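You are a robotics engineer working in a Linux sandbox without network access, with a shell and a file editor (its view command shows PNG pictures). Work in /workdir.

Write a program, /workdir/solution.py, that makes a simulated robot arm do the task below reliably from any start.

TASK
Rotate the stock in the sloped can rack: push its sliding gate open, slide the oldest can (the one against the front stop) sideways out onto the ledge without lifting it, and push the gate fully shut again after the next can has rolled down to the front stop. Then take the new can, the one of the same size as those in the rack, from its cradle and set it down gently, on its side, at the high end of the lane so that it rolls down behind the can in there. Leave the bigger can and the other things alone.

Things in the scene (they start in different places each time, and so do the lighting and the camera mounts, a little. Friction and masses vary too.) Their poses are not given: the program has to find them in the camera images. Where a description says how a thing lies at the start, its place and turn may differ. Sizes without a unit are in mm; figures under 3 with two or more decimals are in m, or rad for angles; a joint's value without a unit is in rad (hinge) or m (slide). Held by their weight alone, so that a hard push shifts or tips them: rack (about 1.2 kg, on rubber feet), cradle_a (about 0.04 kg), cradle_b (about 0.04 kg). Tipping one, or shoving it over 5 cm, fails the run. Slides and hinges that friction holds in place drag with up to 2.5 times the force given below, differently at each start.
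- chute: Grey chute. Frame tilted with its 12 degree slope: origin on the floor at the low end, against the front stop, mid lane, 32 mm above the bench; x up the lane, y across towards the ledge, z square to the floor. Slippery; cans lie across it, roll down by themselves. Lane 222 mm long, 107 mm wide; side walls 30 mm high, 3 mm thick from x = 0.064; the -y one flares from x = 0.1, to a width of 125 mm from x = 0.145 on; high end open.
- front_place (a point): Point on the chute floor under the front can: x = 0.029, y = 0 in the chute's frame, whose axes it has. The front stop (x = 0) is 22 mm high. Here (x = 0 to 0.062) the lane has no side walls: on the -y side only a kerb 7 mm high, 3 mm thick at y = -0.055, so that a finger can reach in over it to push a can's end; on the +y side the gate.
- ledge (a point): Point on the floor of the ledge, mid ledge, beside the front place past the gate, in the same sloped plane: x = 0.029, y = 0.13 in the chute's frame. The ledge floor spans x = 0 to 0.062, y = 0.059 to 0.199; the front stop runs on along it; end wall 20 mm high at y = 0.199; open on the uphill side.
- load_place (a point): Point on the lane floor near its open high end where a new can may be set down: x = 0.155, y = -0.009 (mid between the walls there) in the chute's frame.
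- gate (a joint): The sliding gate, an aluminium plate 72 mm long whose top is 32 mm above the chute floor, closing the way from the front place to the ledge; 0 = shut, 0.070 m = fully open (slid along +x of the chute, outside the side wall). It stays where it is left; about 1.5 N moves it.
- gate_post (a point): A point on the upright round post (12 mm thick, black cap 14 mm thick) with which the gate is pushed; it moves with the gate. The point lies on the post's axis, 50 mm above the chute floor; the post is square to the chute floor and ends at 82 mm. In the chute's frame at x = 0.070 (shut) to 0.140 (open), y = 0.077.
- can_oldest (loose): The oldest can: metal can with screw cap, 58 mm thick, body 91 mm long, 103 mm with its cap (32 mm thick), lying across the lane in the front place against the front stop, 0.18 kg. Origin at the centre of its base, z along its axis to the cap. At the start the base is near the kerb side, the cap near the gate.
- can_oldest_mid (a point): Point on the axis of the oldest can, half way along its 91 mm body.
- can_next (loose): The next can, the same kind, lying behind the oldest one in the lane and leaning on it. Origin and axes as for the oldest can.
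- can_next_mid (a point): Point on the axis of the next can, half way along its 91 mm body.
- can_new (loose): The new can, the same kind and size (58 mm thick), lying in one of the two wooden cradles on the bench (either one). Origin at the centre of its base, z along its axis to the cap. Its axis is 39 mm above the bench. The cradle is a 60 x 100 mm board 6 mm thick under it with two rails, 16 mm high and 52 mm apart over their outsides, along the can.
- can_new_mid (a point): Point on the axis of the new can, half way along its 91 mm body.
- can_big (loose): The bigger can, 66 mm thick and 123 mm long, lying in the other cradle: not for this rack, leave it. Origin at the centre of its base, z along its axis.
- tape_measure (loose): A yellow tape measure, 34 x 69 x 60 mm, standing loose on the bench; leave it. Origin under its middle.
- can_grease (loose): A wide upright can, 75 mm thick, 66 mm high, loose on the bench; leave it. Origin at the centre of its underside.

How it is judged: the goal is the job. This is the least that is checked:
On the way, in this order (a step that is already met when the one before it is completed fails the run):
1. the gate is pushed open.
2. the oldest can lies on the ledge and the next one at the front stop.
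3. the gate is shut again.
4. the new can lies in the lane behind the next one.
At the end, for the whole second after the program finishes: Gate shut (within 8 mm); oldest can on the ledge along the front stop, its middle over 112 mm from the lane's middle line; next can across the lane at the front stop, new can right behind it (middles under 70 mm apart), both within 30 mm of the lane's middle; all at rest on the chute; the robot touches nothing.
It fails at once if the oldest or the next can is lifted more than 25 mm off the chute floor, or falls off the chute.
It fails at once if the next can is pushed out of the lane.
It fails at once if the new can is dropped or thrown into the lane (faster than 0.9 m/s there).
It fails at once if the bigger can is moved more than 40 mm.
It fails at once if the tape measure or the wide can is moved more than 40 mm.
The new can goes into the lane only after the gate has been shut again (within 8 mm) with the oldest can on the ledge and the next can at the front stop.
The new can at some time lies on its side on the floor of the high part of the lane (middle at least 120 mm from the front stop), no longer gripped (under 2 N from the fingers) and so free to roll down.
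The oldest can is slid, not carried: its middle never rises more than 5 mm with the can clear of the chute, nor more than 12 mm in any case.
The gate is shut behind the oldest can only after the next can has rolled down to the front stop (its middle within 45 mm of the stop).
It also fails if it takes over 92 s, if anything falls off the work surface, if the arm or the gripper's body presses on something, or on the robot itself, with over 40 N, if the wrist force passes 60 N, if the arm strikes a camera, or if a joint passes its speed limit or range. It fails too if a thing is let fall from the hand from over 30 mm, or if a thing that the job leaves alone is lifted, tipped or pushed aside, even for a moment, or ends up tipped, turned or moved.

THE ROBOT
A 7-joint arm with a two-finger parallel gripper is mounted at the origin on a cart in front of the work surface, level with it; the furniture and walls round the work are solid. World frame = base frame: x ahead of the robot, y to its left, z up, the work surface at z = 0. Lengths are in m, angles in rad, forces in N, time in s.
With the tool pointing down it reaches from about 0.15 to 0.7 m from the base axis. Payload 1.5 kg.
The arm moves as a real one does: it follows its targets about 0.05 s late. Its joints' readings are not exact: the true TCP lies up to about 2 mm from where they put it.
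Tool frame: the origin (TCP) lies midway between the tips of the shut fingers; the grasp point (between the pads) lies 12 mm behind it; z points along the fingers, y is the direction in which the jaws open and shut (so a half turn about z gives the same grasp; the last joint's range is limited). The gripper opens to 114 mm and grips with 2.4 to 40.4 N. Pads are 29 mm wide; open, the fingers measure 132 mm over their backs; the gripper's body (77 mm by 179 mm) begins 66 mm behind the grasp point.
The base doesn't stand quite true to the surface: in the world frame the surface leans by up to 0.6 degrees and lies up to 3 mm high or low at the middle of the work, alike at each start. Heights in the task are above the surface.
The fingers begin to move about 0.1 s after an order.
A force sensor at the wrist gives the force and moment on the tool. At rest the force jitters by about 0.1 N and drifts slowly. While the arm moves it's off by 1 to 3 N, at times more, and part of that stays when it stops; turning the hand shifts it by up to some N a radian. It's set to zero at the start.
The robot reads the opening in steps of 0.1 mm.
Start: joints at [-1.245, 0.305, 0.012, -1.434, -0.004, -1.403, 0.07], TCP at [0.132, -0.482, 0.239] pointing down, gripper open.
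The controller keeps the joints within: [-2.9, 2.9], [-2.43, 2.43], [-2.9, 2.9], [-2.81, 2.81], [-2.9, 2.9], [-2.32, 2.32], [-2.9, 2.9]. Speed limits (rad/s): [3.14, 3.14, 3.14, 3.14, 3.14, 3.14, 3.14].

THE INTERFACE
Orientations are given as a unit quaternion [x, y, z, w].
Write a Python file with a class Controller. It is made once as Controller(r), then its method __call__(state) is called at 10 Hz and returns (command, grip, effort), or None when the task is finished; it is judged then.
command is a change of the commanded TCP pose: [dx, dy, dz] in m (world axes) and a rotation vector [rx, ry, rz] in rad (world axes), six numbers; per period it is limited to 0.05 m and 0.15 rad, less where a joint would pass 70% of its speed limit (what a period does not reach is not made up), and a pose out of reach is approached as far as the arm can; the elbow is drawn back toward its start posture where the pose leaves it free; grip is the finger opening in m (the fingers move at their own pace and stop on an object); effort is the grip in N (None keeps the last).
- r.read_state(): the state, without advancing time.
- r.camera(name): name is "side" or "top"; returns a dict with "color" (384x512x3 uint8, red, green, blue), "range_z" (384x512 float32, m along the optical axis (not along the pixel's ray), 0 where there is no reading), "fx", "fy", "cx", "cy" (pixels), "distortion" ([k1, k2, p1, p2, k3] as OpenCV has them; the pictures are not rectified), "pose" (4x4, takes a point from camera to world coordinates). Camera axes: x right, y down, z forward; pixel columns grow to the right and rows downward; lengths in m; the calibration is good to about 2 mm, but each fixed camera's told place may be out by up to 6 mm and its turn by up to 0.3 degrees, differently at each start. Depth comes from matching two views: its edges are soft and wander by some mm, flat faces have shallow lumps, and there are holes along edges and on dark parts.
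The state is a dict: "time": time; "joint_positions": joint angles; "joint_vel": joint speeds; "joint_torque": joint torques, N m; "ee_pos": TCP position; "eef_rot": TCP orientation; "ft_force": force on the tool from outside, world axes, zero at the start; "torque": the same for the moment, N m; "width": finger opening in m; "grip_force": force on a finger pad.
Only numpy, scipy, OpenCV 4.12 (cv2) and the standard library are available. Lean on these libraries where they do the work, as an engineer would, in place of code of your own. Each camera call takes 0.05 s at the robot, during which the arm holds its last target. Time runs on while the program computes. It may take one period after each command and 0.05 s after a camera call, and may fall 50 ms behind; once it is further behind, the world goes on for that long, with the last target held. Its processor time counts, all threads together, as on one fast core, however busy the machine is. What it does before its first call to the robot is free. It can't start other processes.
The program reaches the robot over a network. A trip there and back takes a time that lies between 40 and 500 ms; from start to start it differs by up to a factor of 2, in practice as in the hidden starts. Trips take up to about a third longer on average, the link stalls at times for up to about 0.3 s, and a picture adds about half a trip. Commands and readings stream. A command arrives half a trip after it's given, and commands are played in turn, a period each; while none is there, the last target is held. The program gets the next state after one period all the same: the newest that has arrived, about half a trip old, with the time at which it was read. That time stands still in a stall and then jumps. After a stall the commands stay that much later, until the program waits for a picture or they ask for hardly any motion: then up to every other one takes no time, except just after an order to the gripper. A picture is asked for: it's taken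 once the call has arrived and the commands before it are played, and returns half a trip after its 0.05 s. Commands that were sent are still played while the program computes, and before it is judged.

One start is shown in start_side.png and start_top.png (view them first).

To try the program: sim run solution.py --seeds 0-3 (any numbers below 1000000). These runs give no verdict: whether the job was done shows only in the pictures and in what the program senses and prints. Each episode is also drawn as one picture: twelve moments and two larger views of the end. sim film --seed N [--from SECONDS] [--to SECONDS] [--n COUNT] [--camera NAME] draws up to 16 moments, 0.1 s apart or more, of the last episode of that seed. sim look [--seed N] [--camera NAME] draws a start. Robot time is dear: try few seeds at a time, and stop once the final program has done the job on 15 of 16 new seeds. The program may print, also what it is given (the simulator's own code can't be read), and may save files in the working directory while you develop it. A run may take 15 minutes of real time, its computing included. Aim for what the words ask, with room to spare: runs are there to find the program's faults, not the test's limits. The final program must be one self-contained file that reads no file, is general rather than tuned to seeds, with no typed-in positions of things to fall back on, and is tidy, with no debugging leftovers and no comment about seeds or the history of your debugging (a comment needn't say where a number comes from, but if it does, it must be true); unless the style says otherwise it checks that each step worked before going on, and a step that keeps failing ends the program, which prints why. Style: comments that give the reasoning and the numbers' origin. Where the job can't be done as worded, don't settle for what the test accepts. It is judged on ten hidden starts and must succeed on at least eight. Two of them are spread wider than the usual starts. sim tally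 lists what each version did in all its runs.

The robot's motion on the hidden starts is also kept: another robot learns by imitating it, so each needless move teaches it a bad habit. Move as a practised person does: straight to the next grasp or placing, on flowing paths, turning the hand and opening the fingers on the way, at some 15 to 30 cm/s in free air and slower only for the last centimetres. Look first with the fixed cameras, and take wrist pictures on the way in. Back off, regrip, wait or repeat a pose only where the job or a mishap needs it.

View /workdir/start_side.png

View /workdir/start_top.png

```bash
cd /workdir; ls -la; sim --help; sim run --help; sim look --help; sim film --help; nproc; python3 -c "import cv2,scipy,numpy;print(cv2.__version__,scipy.__version__,numpy.__version__)"; python3 -c "import matplotlib"
```

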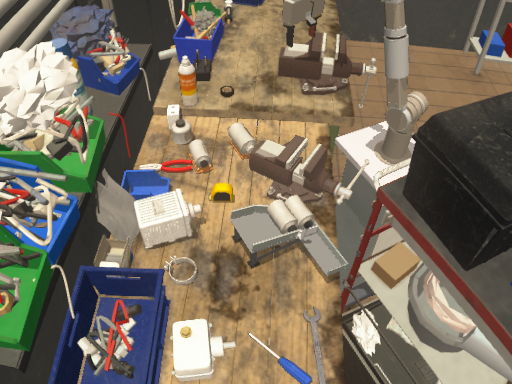

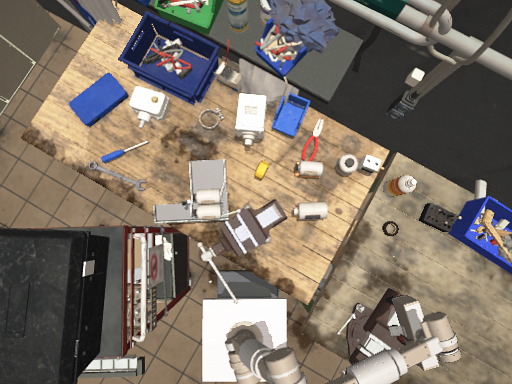

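```text
total 684
drwxr-xr-x  3 agent agent   4096 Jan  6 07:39 .
drwxr-xr-x 23 root  root    4096 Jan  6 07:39 ..
drwxr-xr-x  2 agent agent   4096 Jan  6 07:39 pics
-rw-r--r--  1 agent agent 331913 Jan  1  1970 start_side.png
-rw-r--r--  1 agent agent 348202 Jan  1  1970 start_top.png
usage: sim [-h] {run,look,film,tally} ...

positional arguments:
  {run,look,film,tally}

options:
  -h, --help            show this help message and exit
usage: sim run [-h] [--seeds SEEDS] [--film] program

positional arguments:
  program

options:
  -h, --help     show this help message and exit
  --seeds SEEDS
  --film
usage: sim look [-h] [--seed SEED] [--camera CAMERA]

options:
  -h, --help       show this help message and exit
  --seed SEED
  --camera CAMERA
usage: sim film [-h] [--seed SEED] [--from START] [--to STOP] [--n N]
                [--camera CAMERA]

options:
  -h, --help       show this help message and exit
  --seed SEED
  --from START
  --to STOP
  --n N
  --camera CAMERA
4
4.12.0 1.16.1 2.3.5
Traceback (most recent call last):
  File "<string>", line 1, in <module>
    import matplotlib
ModuleNotFoundError: No module named 'matplotlib'
```

```bash
cd /workdir; mkdir -p data; cat > cap.py <<'E'
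import numpy as np, pickle, time, os
class Controller:
    def __init__(s, r):
        s.r=r
        st=r.read_state()
        d={'st':st}
        d['top']=r.camera('top'); d['side']=r.camera('side')
        d['top2']=r.camera('top'); d['side2']=r.camera('side')
        print(st, r.read_state()['time'])
        n=len(os.listdir('/workdir/data'))
        pickle.dump(d,open('/workdir/data/c%02d.pkl'%n,'wb'))
        print(n, {k:v for k,v in d['top'].items() if k not in('color','range_z')},{k:v for k,v in d['side'].items() if k not in('color','range_z')})
    def __call__(s, st):
        return None
E
sim run cap.py --seeds 0-1; ls data pics; sim look --seed 2; sim tally
```

```text
seed 0: ran (1.8 s)
  peaks (forces smoothed over 0.04 s; joint_speed as a share of its limit): {'wrist_N': 0.16, 'joint_speed': 0.0}
  printed:
    {'time': 0.0, 'joint_positions': array([-1.24584790e+00,  3.04896403e-01,  1.45884385e-02, -1.43392078e+00,
            1.32808891e-03, -1.40273592e+00,  6.81368369e-02]), 'joint_vel': array([-0.00687178, -0.00100564, -0.00106788,  0.00059777,  0.00622827,
            0.00169679, -0.00331752]), 'joint_torque': array([ 1.87280408e-02, -1.99991438e+01, -6.26064647e-01,  1.05637693e+01,
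           -4.75017790e-01, -3.20157154e-01,  2.06805980e-02]), 'ee_pos': array([ 0.13475484, -0.48153168,  0.23824245]), 'eef_rot': array([ 0.79599242, -0.6052999 ,  0.0015923 , -0.00235708]), 'ft_force': array([0., 0., 0.]), 'torque': array([-0.00402182, -0.00260146, -0.00604945]), 'grip_force': 0.0, 'width': 0.11424} 0.4667
    1 {'fx': 359.134882330708, 'fy': 359.134882330708, 'cx': 253.9204476645211, 'cy': 184.7453858175202, 'distortion': array([-0.01384618,  0.        ,  0.        ,  0.        ,  0.        ]), 'pose': array([[ 2.67233674e-03, -9.94891639e-01,  1.00913253e-01,
             4.36240678e-01],
           [-9.99990260e-01, -3.01316030e-03, -3.22511925e-03,
             6.62270824e-04],
           [ 3.51271198e-03, -1.00903651e-01, -9.94890001e-01,
             1.39565885e+00],
           [ 0.00000000e+00,  0.00000000e+00,  0.00000000e+00,
             1.00000000e+00]])} {'fx': 422.9120442702469, 'fy': 422.9120442702469, 'cx': 250.55378952768123, 'cy': 188.29859346400576, 'distortion': array([-0.15765329,  0.        ,  0.        ,  0.        ,  0.        ]), 'pose': array([[-0.89774365,  0.32294899, -0.29960022,  0.94465405],
           [ 0.44048674,  0.64996299, -0.61928955,  0.78559717],
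           [-0.00526988, -0.68793318, -0.72575489,  1.04887823],
           [ 0.        ,  0.        ,  0.        ,  1.        ]])}
seed 1: ran (1.8 s)
  peaks (forces smoothed over 0.04 s; joint_speed as a share of its limit): {'wrist_N': 0.16, 'joint_speed': 0.0}
  printed:
    {'time': 0.0, 'joint_positions': array([-1.24584490e+00,  3.04899145e-01,  1.45842664e-02, -1.43392376e+00,
            1.32893402e-03, -1.40272800e+00,  6.81309237e-02]), 'joint_vel': array([-0.0066946 , -0.00055566,  0.00124381,  0.00164598,  0.00638036,
            0.00077707, -0.00297039]), 'joint_torque': array([  0.02172579, -19.97683778,  -0.61534131,  10.59032222,
            -0.45514783,  -0.31159006,   0.02033134]), 'ee_pos': array([ 0.13475508, -0.4815329 ,  0.23824007]), 'eef_rot': array([ 0.79599386, -0.60529801,  0.00159311, -0.00235632]), 'ft_force': array([0., 0., 0.]), 'torque': array([ 0.00596966, -0.0136583 ,  0.00404095]), 'grip_force': 0.0, 'width': 0.11424} 0.475
    0 {'fx': 359.134882330708, 'fy': 359.134882330708, 'cx': 253.9204476645211, 'cy': 184.7453858175202, 'distortion': array([-0.01384618,  0.        ,  0.        ,  0.        ,  0.        ]), 'pose': array([[-0.01924166, -0.9968925 ,  0.07638778,  0.43600219],
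           [-0.99979155,  0.01866324, -0.00827883, -0.01003603],
           [ 0.00682746, -0.07653116, -0.99704381,  1.39119429],
           [ 0.        ,  0.        ,  0.        ,  1.        ]])} {'fx': 422.9120442702469, 'fy': 422.9120442702469, 'cx': 250.55378952768123, 'cy': 188.29859346400576, 'distortion': array([-0.15765329,  0.        ,  0.        ,  0.        ,  0.        ]), 'pose': array([[-0.8926276 ,  0.33180521, -0.30515779,  0.96231259],
           [ 0.45077854,  0.6512378 , -0.6104818 ,  0.79062869],
           [-0.00383075, -0.68249149, -0.7308835 ,  1.07201419],
           [ 0.        ,  0.        ,  0.        ,  1.        ]])}
2 run
data:
c00.pkl
c01.pkl

pics:
picture: /workdir/pics/look_1.png
version 1, cap.py: 2 runs, on seeds 0-1; peak wrist force 0 N, highest fall 0 mm, largest shift of a thing to be left alone 0 mm
The program as it stands hasn't run.
```

```bash
cd /workdir; mv data/c00.pkl data/s1.pkl; mv data/c01.pkl data/s0.pkl; cat > cap.py <<'E'
import numpy as np, pickle
class Controller:
    def __init__(s, r):
        d={'st':r.read_state()}
        d['top']=r.camera('top'); d['side']=r.camera('side')
        n='%08d'%int(abs(d['top']['pose'][0,3])*1e8)
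        pickle.dump(d,open('/workdir/data/t%s.pkl'%n,'wb'))
        print('FILE',n, r.read_state()['time'])
    def __call__(s, st):
        return None
E
sim run cap.py --seeds 2-15 > cap.log; cat > ren.py <<'E'
import re,sys,os
t=open(sys.argv[1]).read()
for s,n,tt in re.findall(r'seed (\d+):.*?FILE (\d+) (\S+)',t,re.S):
    os.rename(f'data/t{n}.pkl',f'data/s{s}.pkl'); print(s,tt)
E
python3 ren.py cap.log
cat > v.py <<'E'
import pickle,cv2,numpy as np
for cam in('top','side'):
    ims=[pickle.load(open(f'data/s{i}.pkl','rb'))[cam]['color'][:,:,::-1] for i in range(16)]
    if cam=='top': ims=[cv2.resize(i[60:320,90:420],None,fx=1.5,fy=1.5) for i in ims]
    cv2.imwrite(f'pics/all_{cam}.png',np.vstack([np.hstack(ims[i*4:i*4+4]) for i in range(4)]))
E
python3 v.py
```

View /workdir/pics/all_top.png

View /workdir/pics/all_side.png

```text
2 0.3667
3 0.2167
4 0.2333
5 0.375
6 0.2583
7 0.2583
8 0.2333
9 0.2583
10 0.2417
11 0.2167
12 0.2167
13 0.25
14 0.2667
15 0.225
```

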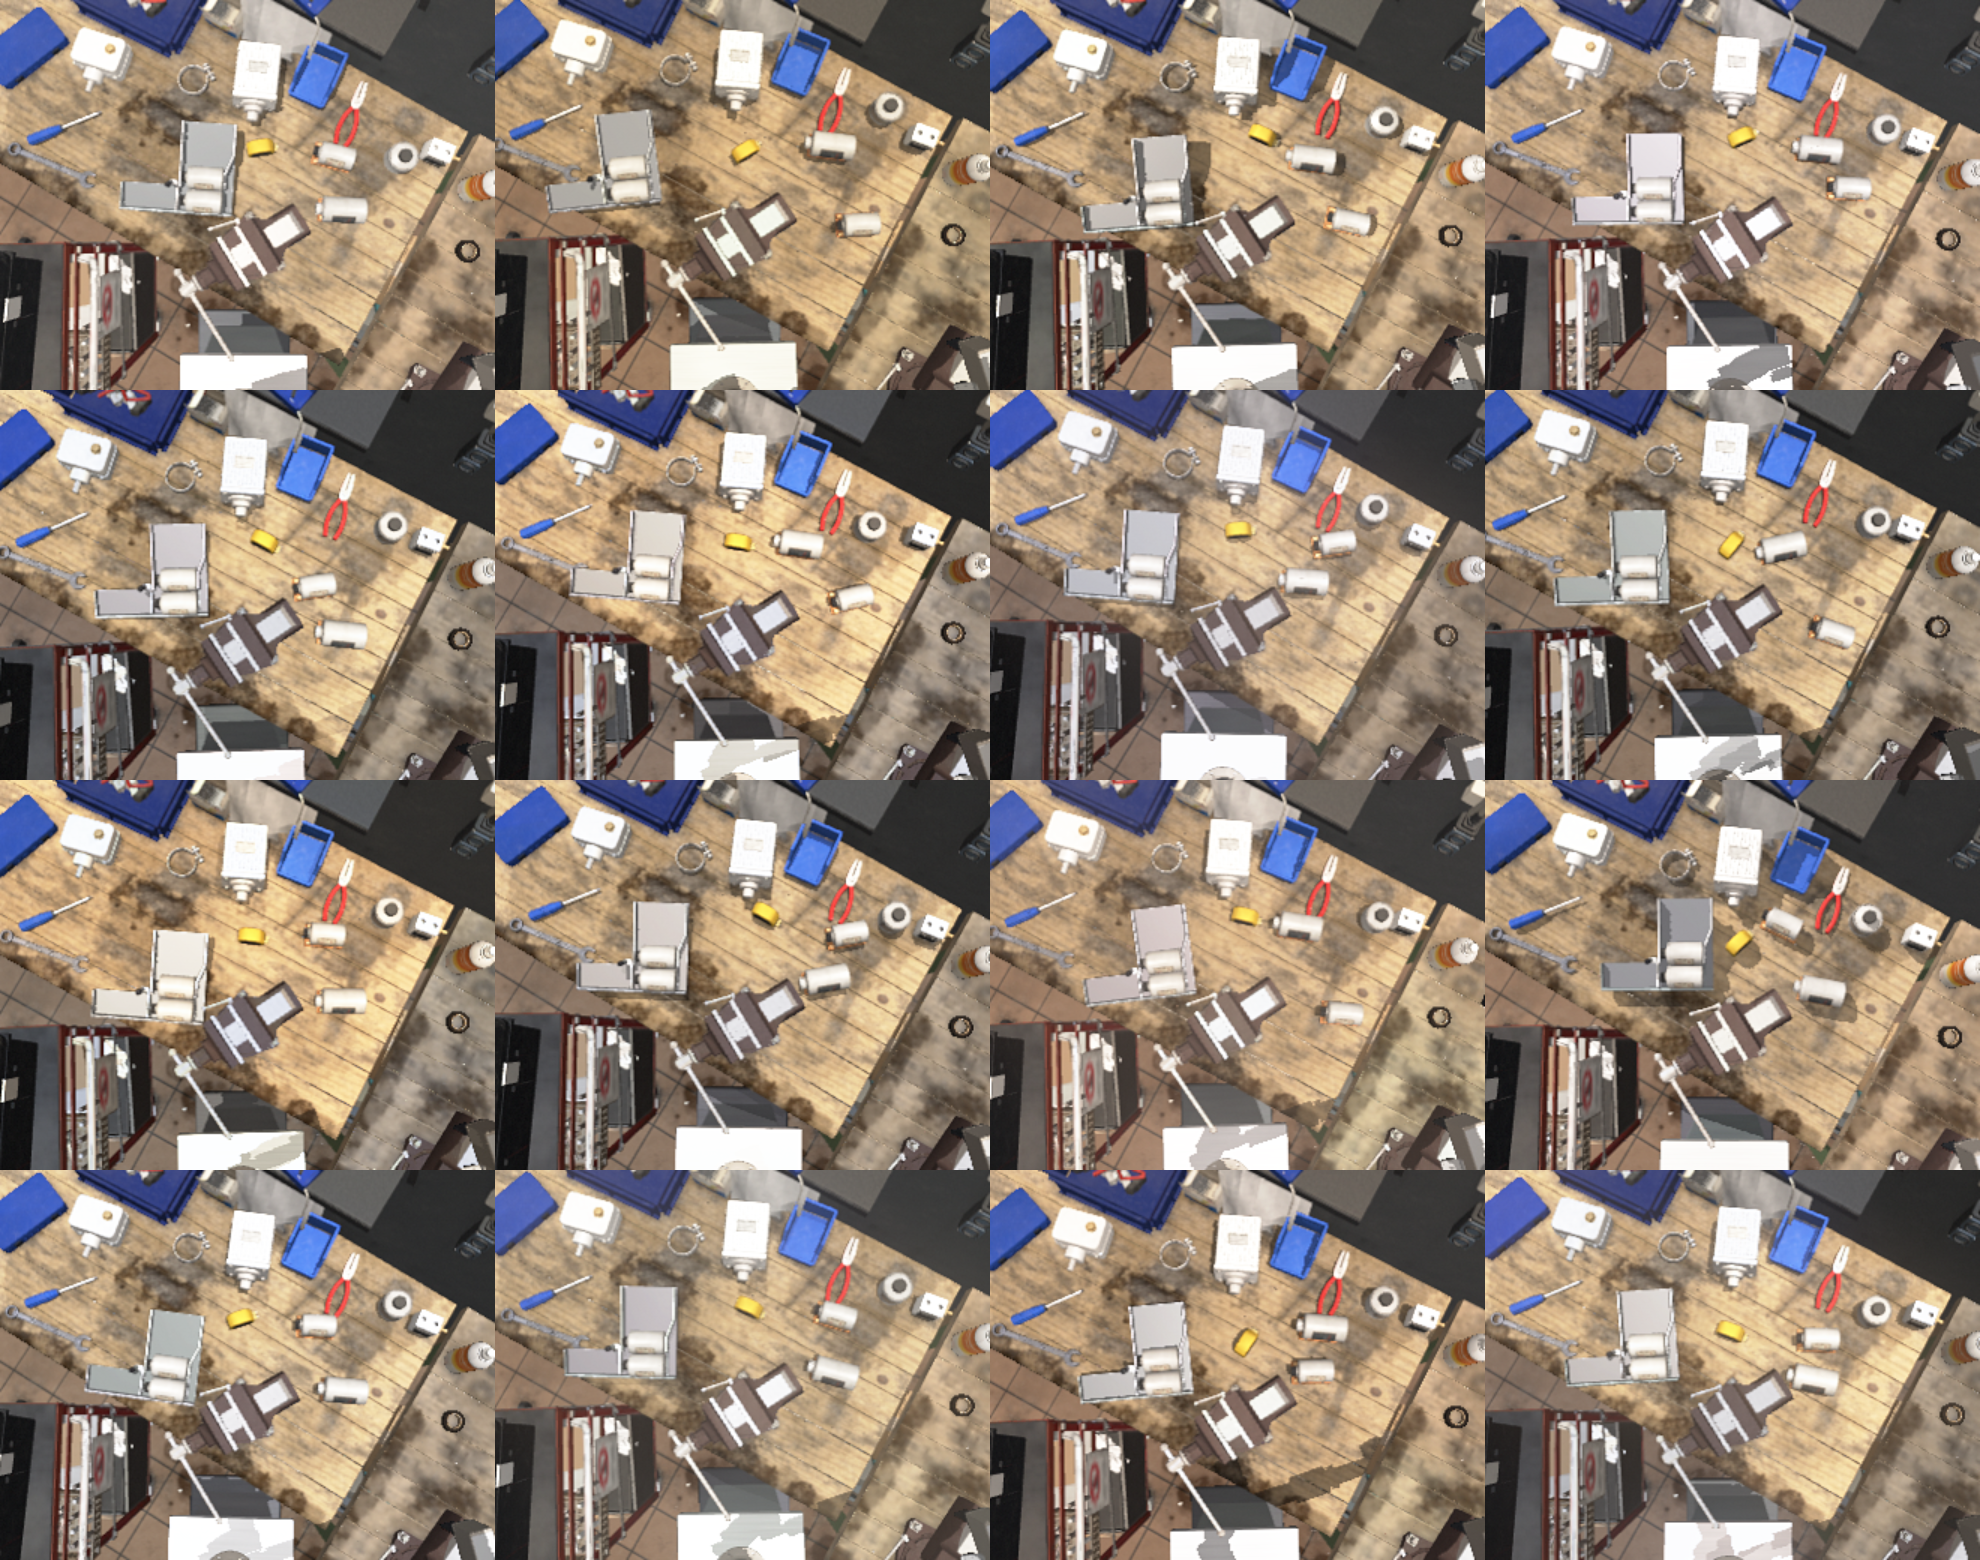

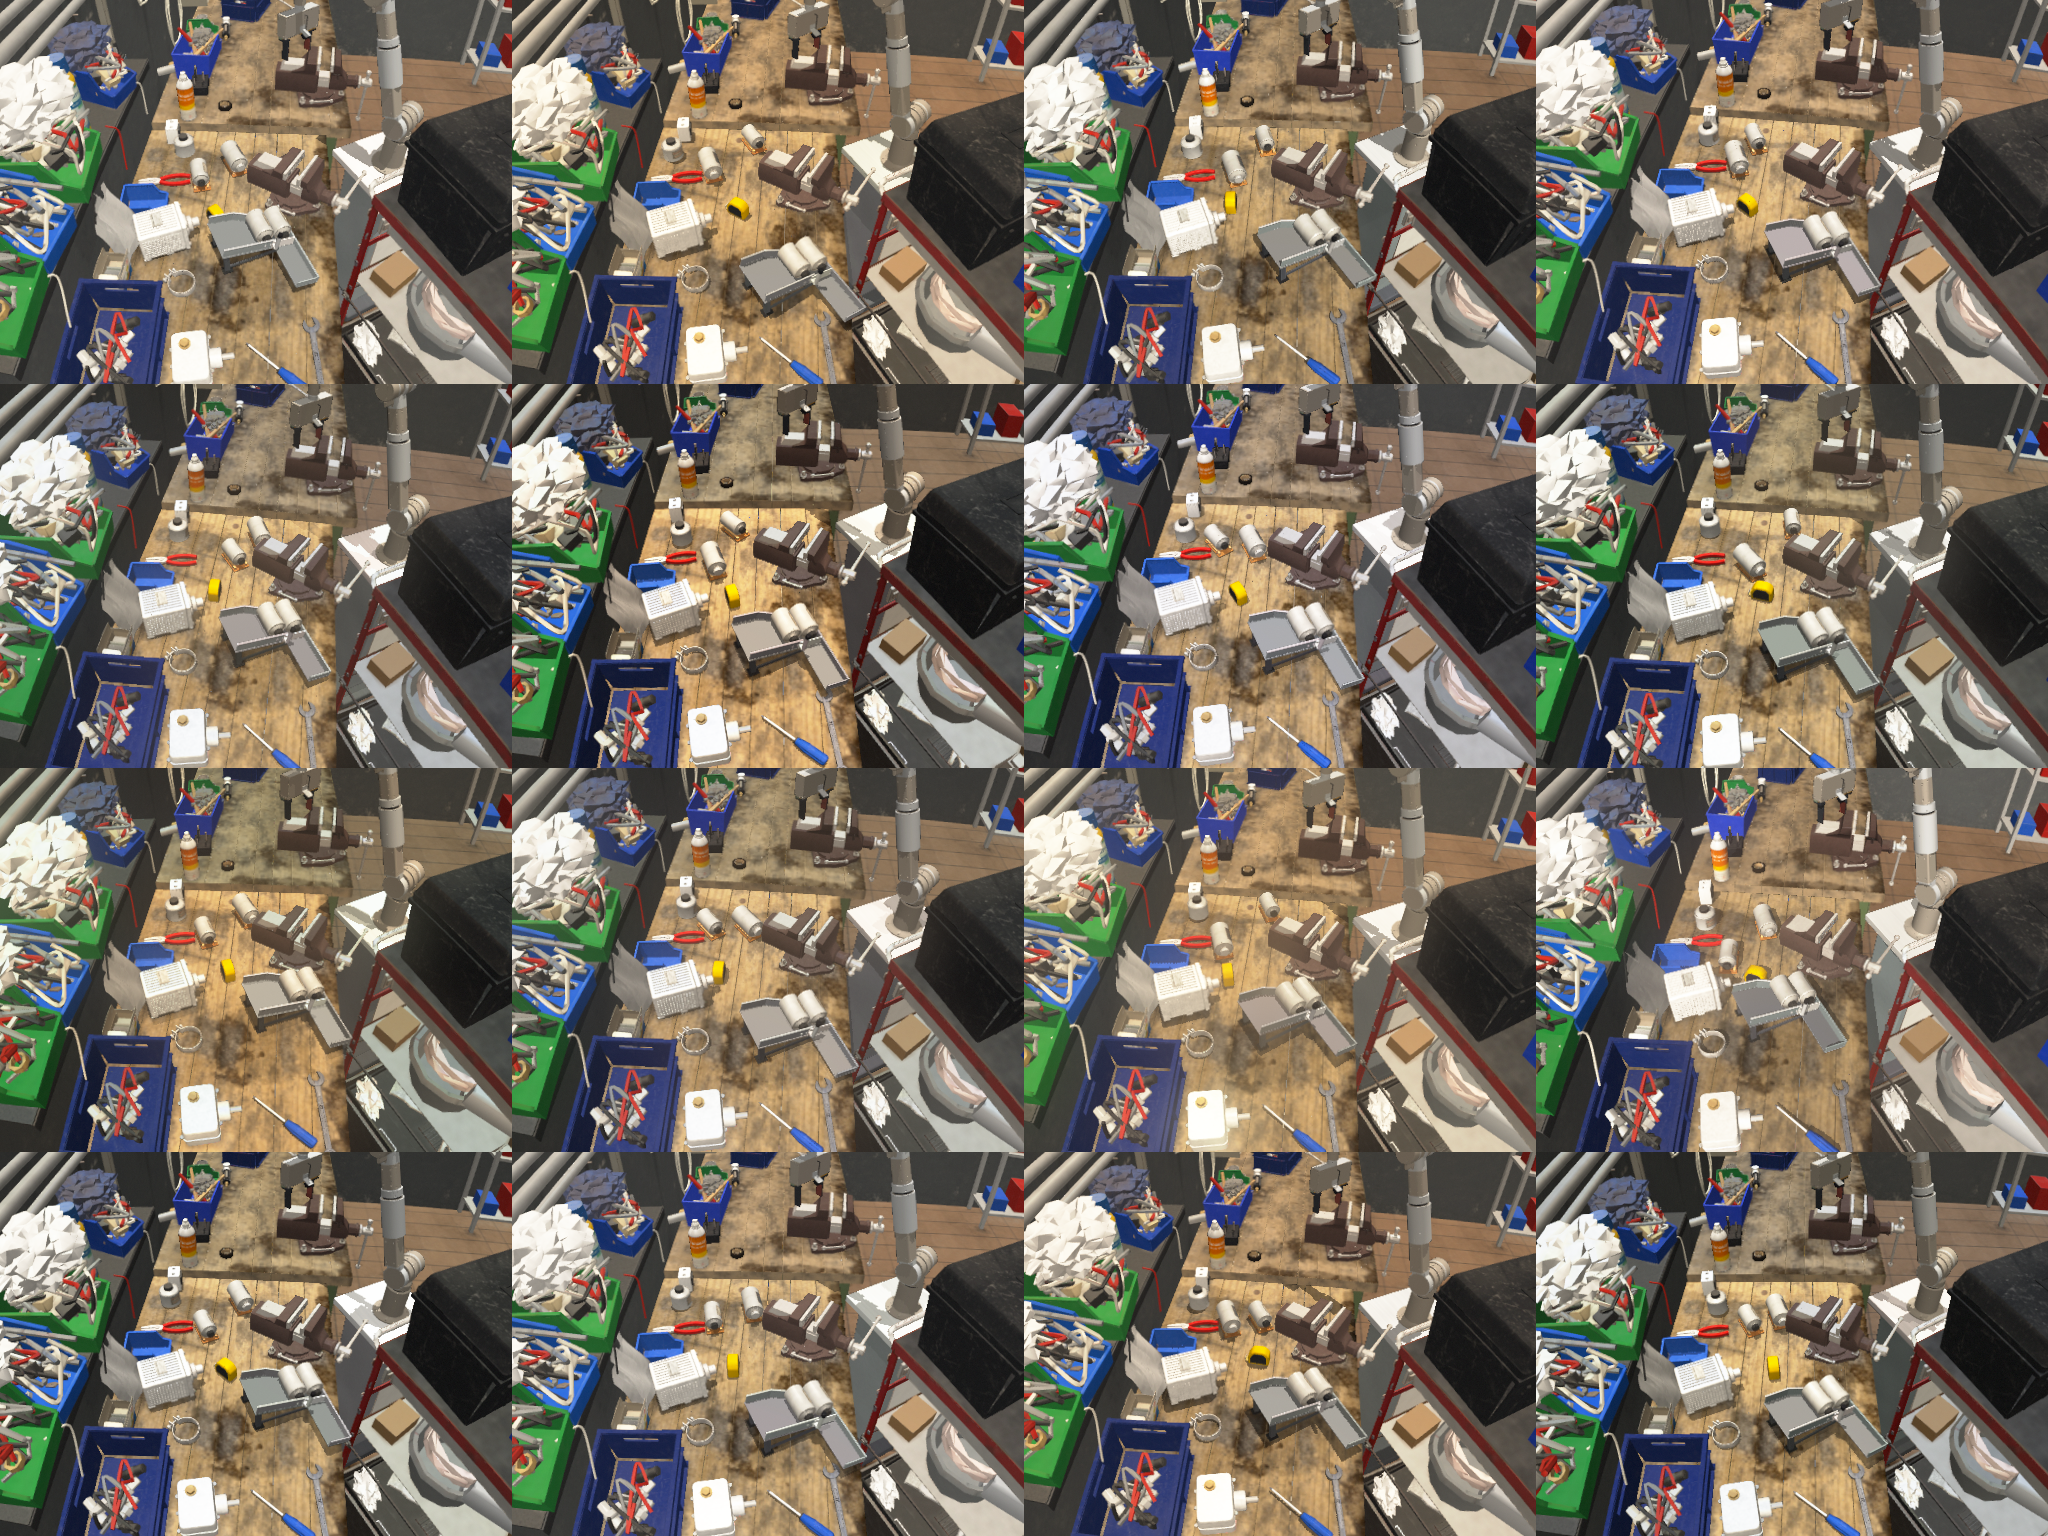

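```bash
cd /workdir; cat > u.py <<'E'
import pickle,cv2,numpy as np
def load(i): return pickle.load(open(f'/workdir/data/s{i}.pkl','rb'))
def cloud(c):
    K=np.array([[c['fx'],0,c['cx']],[0,c['fy'],c['cy']],[0,0,1]])
    u,v=np.meshgrid(np.arange(512.),np.arange(384.))
    n=cv2.undistortPointsIter(np.stack([u,v],-1).reshape(-1,1,2),K,c['distortion'],None,None,(3,20,1e-8)).reshape(384,512,2)
    z=c['range_z'][...,None]
    P=np.concatenate([n*z,z],-1)@c['pose'][:3,:3].T+c['pose'][:3,3]
    P[z[...,0]==0]=np.nan
    return P
def cm(a,lo,hi):
    im=cv2.applyColorMap(np.clip(np.nan_to_num((a-lo)/(hi-lo))*255,0,255).astype(np.uint8),cv2.COLORMAP_TURBO); im[np.isnan(a)]=0; return im
E
cat > v.py <<'E'
from u import *
d=load(0);rows=[]
for cam,(y0,y1,x0,x1) in(('top',(125,265,160,360)),('side',(130,305,150,400))):
    c=d[cam];P=cloud(c)
    rows.append(np.hstack([cv2.resize(i[y0:y1,x0:x1],(1000,700),interpolation=cv2.INTER_NEAREST) for i in(c['color'][:,:,::-1],cm(P[...,2],-.01,.16))]))
cv2.imwrite('pics/a.png',np.vstack(rows))
for cam in('top','side'):
    a,b=d[cam]['range_z'],d[cam+'2']['range_z'];m=(a>0)&(b>0);print(np.percentile(abs(a-b)[m],[50,90,99]),m.mean(), (d[cam]['color'].astype(float)-d[cam+'2']['color']).std())
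E
python3 v.py
```

View /workdir/pics/a.png

View /workdir/pics/look_1.png

```text
[0.00308093 0.01016523 0.02517499] 0.9000651041666666 2.1716188464696375
[0.00312409 0.0130097  0.0408034 ] 0.868011474609375 1.0738206447338892
```

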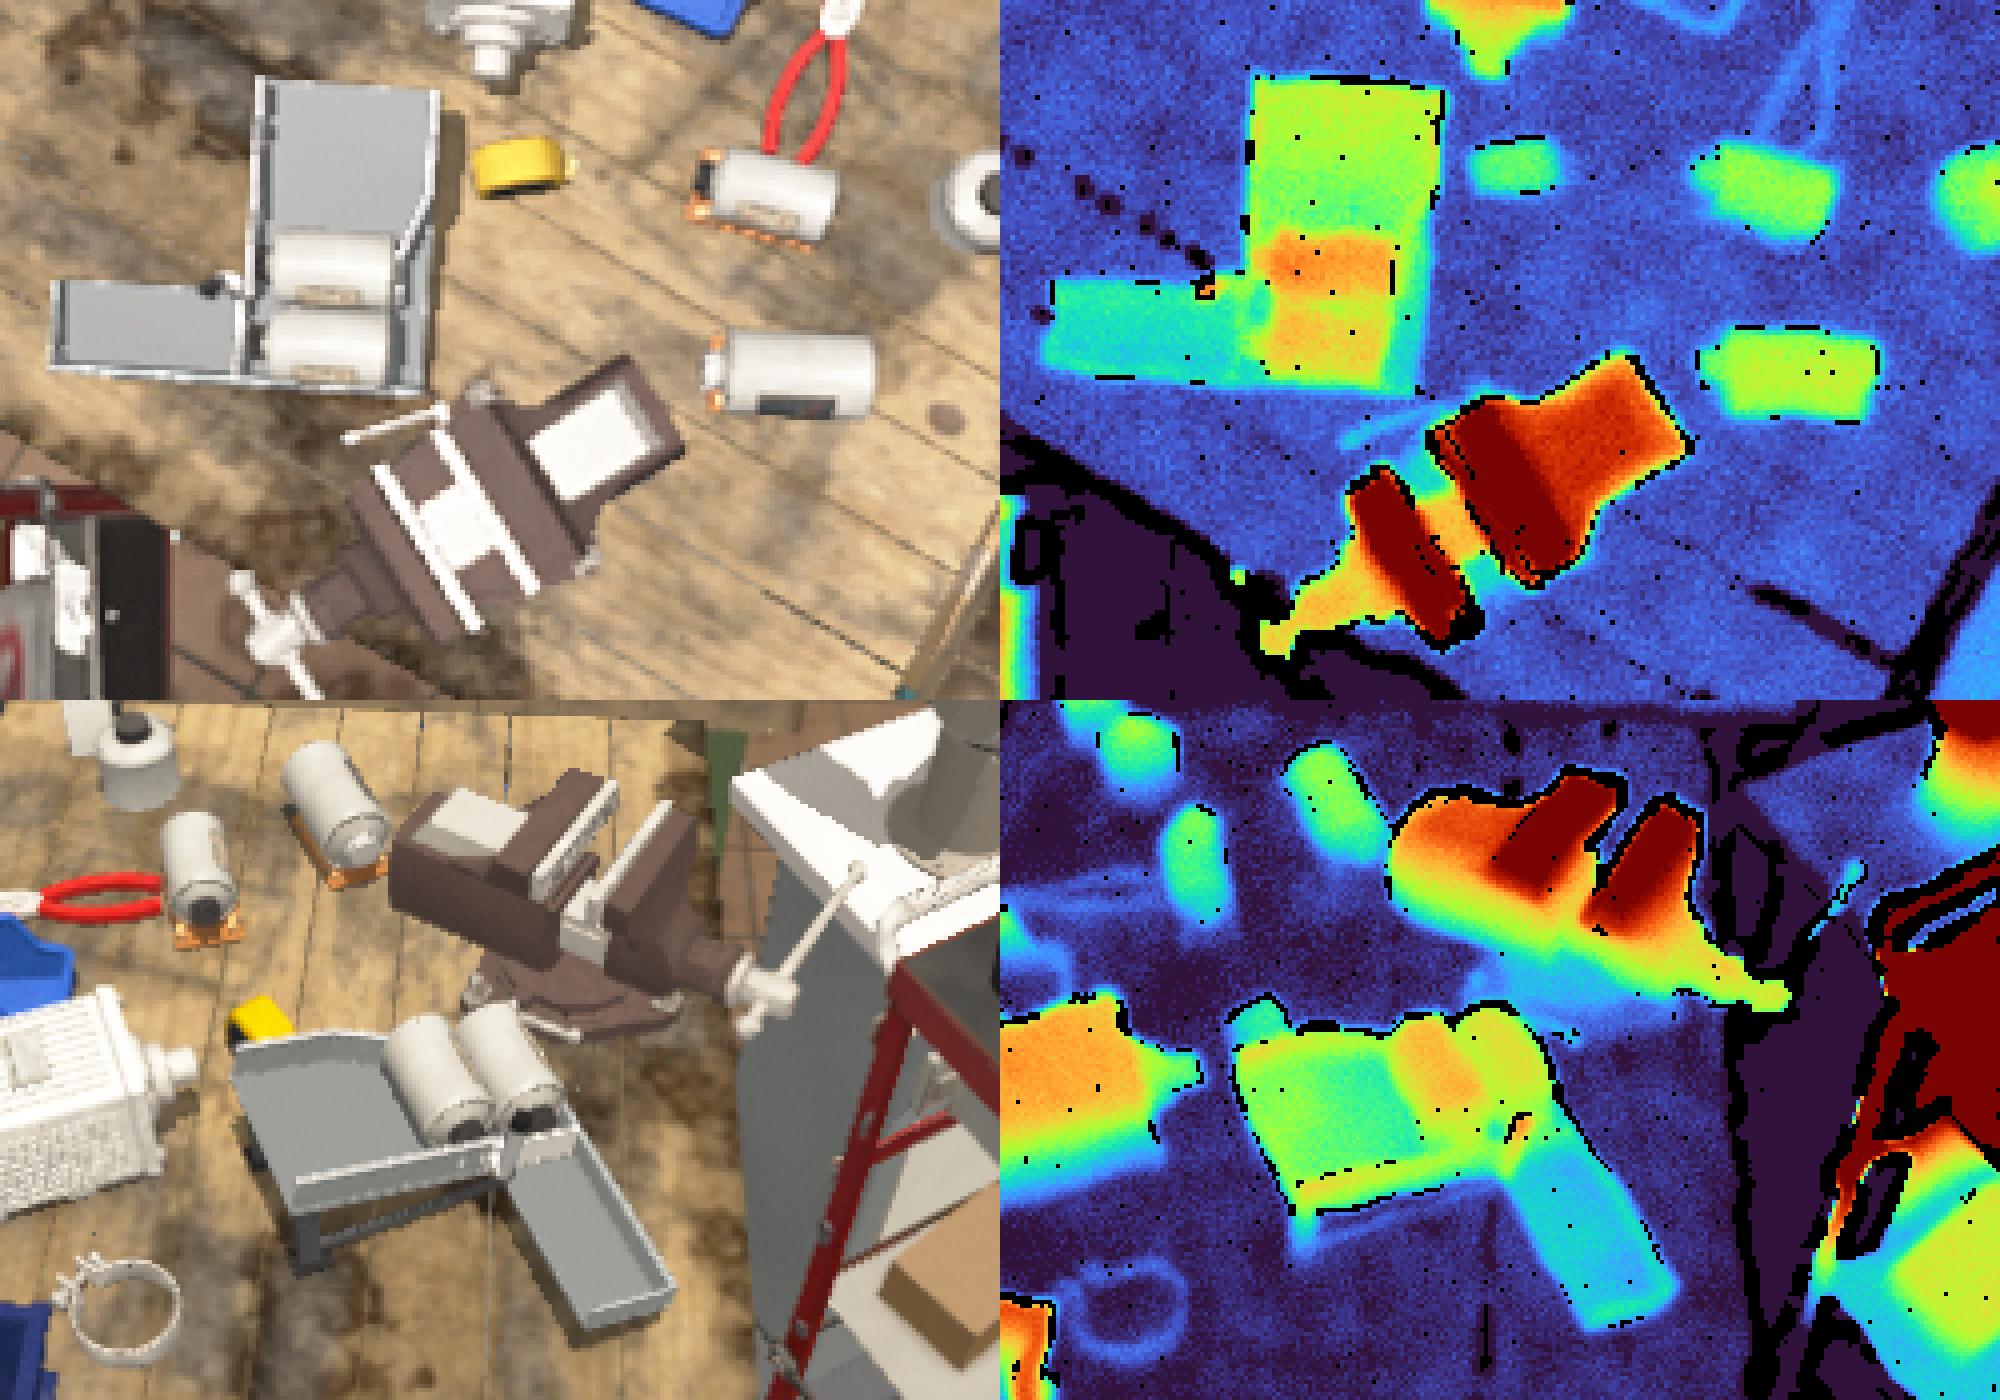

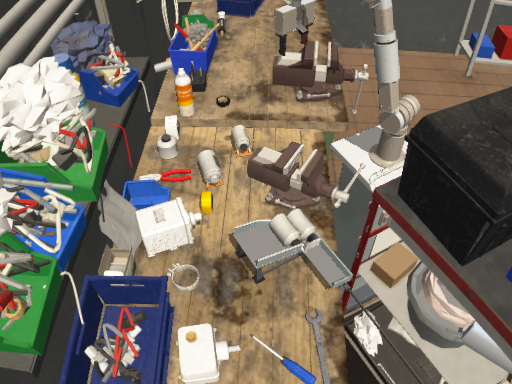

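```bash
cd /workdir; cat > v.py <<'E'
from u import *
def plane(P):
    Q=P.reshape(-1,3);Q=Q[np.isfinite(Q[:,0])]
    Q=Q[(abs(Q[:,2])<.025)&(Q[:,0]>.25)&(Q[:,0]<.8)&(Q[:,1]>-.35)&(Q[:,1]<.5)]
    A=np.c_[Q[:,0]-.5,Q[:,1],np.ones(len(Q))];m=np.ones(len(Q),bool)
    for t in(.015,.008,.006,.005,.005,.005):
        p=np.linalg.lstsq(A[m],Q[m,2],rcond=None)[0];m=abs(Q[:,2]-A@p)<t
    return p
H={'top':[],'side':[]};PP=[];R={'top':[],'side':[]}
for i in range(16):
    d=load(i);o=[]
    for cam in H:
        P=cloud(d[cam]);p=plane(P);o+=[np.degrees(p[0]),np.degrees(p[1]),p[2]*1e3]
        Q=P.reshape(-1,3);Q=Q[np.isfinite(Q[:,0])]
        z=Q[:,2]-(Q[:,0]-.5)*p[0]-Q[:,1]*p[1]-p[2]
        r=((0.95-Q[:,0])/.006).astype(int);c=((.75-Q[:,1])/.006).astype(int);m=(r>=0)&(r<200)&(c>=0)&(c<250)
        h=np.full((200,250),-9.);np.maximum.at(h,(r[m],c[m]),z[m]);h[h<-8]=np.nan;H[cam].append(h)
    PP.append(o);print(i,np.round(o,2))
print(np.mean(PP,0),np.std(PP,0))
h={k:np.nanmedian(v,0) for k,v in H.items()}
im=np.vstack([np.hstack([cv2.resize(cm(h[k],lo,hi),None,fx=4,fy=4,interpolation=0) for k in h]) for lo,hi in((0,.4),(-.008,.008))])
for x in np.arange(0,.91,.1): cv2.putText(im,'%.1f'%x,(0,int((.95-x)/.0015)),0,.5,(255,255,255))
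for y in np.arange(-.7,.71,.1): cv2.putText(im,'|%.1f'%y,(int((.75-y)/.0015),15),0,.5,(255,255,255))
cv2.imwrite('pics/a.png',im)
np.set_printoptions(linewidth=250)
print(np.round(np.nan_to_num(h['top'][85:130:2,100:145:2])*1000).astype(int)); print(.95-np.arange(85,130,2)*.006, .75-np.arange(100,145,2)*.006)
E
python3 v.py 2>/dev/null; sim look --seed 8 --camera x
```

View /workdir/pics/a.png

```text
0 [-0.09 -0.1   5.17 -0.2   0.06 -4.69]
1 [-0.06  0.14 -0.81 -0.28 -0.08  2.99]
2 [ 0.01  0.02  6.84  0.31  0.15 -5.28]
3 [-0.15 -0.32  5.58  0.08 -0.25  7.  ]
4 [-0.18 -0.1  -6.37  0.07 -0.06 -4.11]
5 [-0.08 -0.21 -0.45 -0.02  0.02  1.58]
6 [ 0.11 -0.34  2.46  0.14 -0.1   3.43]
7 [ 0.24 -0.03 -8.85 -0.19  0.   -0.73]
8 [-0.07 -0.16  2.43 -0.13 -0.28  6.65]
9 [ 0.19 -0.21  1.57  0.02  0.1  -4.74]
10 [ 0.01  0.17 -0.3  -0.06  0.12  0.24]
11 [-0.08 -0.22 -0.79  0.04 -0.1   0.24]
12 [ 0.22 -0.02  0.52 -0.08 -0.21  1.94]
13 [ 0.23 -0.12 -1.02 -0.37 -0.05 10.26]
14 [ 0.06 -0.17 -3.6  -0.2  -0.12 -1.72]
15 [-0.2   0.    0.35 -0.13 -0.11  0.96]
[ 0.01034506 -0.10343659  0.17028318 -0.06084135 -0.05673945  0.87558488] [0.14412549 0.1410915  3.97941639 0.16560726 0.12355653 4.38032736]
[[   4    3   -1    0    5   32  104  155   83   39   42   69  157  162  169  169  161  141  139  139  133  120  103]
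 [   2    2    2    2   23   90  159  166  163   48   65   94  123  161  168  169  167  155  140  134  122   91   31]
 [   2    1    1    3   11   98  158  170  164  159  101   98  104  157  164  169  170  164  143  134  109   20    2]
 [   1    1    0    1    8   49  138  167  169  162  142   97   99  125  161  166  170  169  158  132   49    6    2]
 [   1    1    1    0   13   84  117  154  167  165  160  104   98   98  153  159  170  170  164  135   31    3    3]
 [   0    1    1    5   36   89  106  127  162  170  165  150   86   64   74  155  148  164  125   62   27    7    2]
 [  -2    2   18   42   87   96   97  111  146  168  170  162   50   40   43   72  142   48   40   22   10    2    0]
 [ -13    5   73   99  102  101   95  100  118  160  169  163  150   36   27   31   46   18    7    4    4    4    3]
 [  74   78   93  100  102   98   89   91   90  131  165  168  143   25   14    6    2    0    1    2    3    4    4]
 [  82   93   94   98   99   81   17   23   16   42  159  152   72   21    3    1    3    0   -2    0    2    3    2]
 [  85   94   90   73   55   -2   -2    1    2   11   44   50   14    5    2    2    3    2    1    1   -2    0    0]
 [  77   70   40    0    0    0  -22  -12   -3    4   10    5    2    1    1    1    1    2    2    2    1   -2   -2]
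 [ -49  -29 -173    0    0    0 -137  -76  -23  -10    0    1    1    0    0    0    0    2    1    1    0    2    0]
 [   0  -95  -18    0    0 -350    0 -121 -160  -66  -12   -5   -1   -1    0    0    1    2    2    2    3    2    2]
 [-188 -111  -36    0    0 -332    0 -264 -245    0 -123  -15  -12   -4    0    0    2    2    4    3    1    2    1]
 [-240  -78  -92    0 -561    0    0    0 -270 -268    0    0    0  -37   -9   -4    0    1    2    3    0    2    3]
 [-546 -164    0  -58  -32 -676 -381    0    0 -309 -330    0    0    0  -43  -22   -8    1    1    0    1    3    1]
 [-847 -527 -504 -108  -25 -524    0    0 -468 -409 -388    0    0    0    0  -96  -98  -25   -7    0    2    1    1]
 [-852 -841 -839 -834  -96 -429 -665    0    0    0 -392    0    0    0    0 -208 -158  -79  -18  -12   -3   -1    3]
 [-858 -858 -849 -844 -837  -70 -749    0 -621 -574 -571    0    0 -396 -321 -295 -287 -176 -156  -40  -12  -10    0]
 [-860 -856 -857 -853 -855 -852 -840 -822 -775    0 -653 -602 -558    0    0 -378    0    0    0 -205 -113  -38  -22]
 [-858 -866 -858 -862 -855 -852 -854 -846 -847 -752 -667    0    0 -558    0    0    0    0 -268 -303 -244  -87    0]
 [-843 -845 -837 -836 -838 -846 -828 -830 -817 -794 -771 -757 -754 -668    0    0    0    0    0    0 -330  153 -144]]
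[0.44  0.428 0.416 0.404 0.392 0.38  0.368 0.356 0.344 0.332 0.32  0.308 0.296 0.284 0.272 0.26  0.248 0.236 0.224 0.212 0.2   0.188 0.176] [ 0.15   0.138  0.126  0.114  0.102  0.09   0.078  0.066  0.054  0.042  0.03   0.018  0.006 -0.006 -0.018 -0.03  -0.042 -0.054 -0.066 -0.078 -0.09  -0.102 -0.114]
refused: cameras: side, top
```

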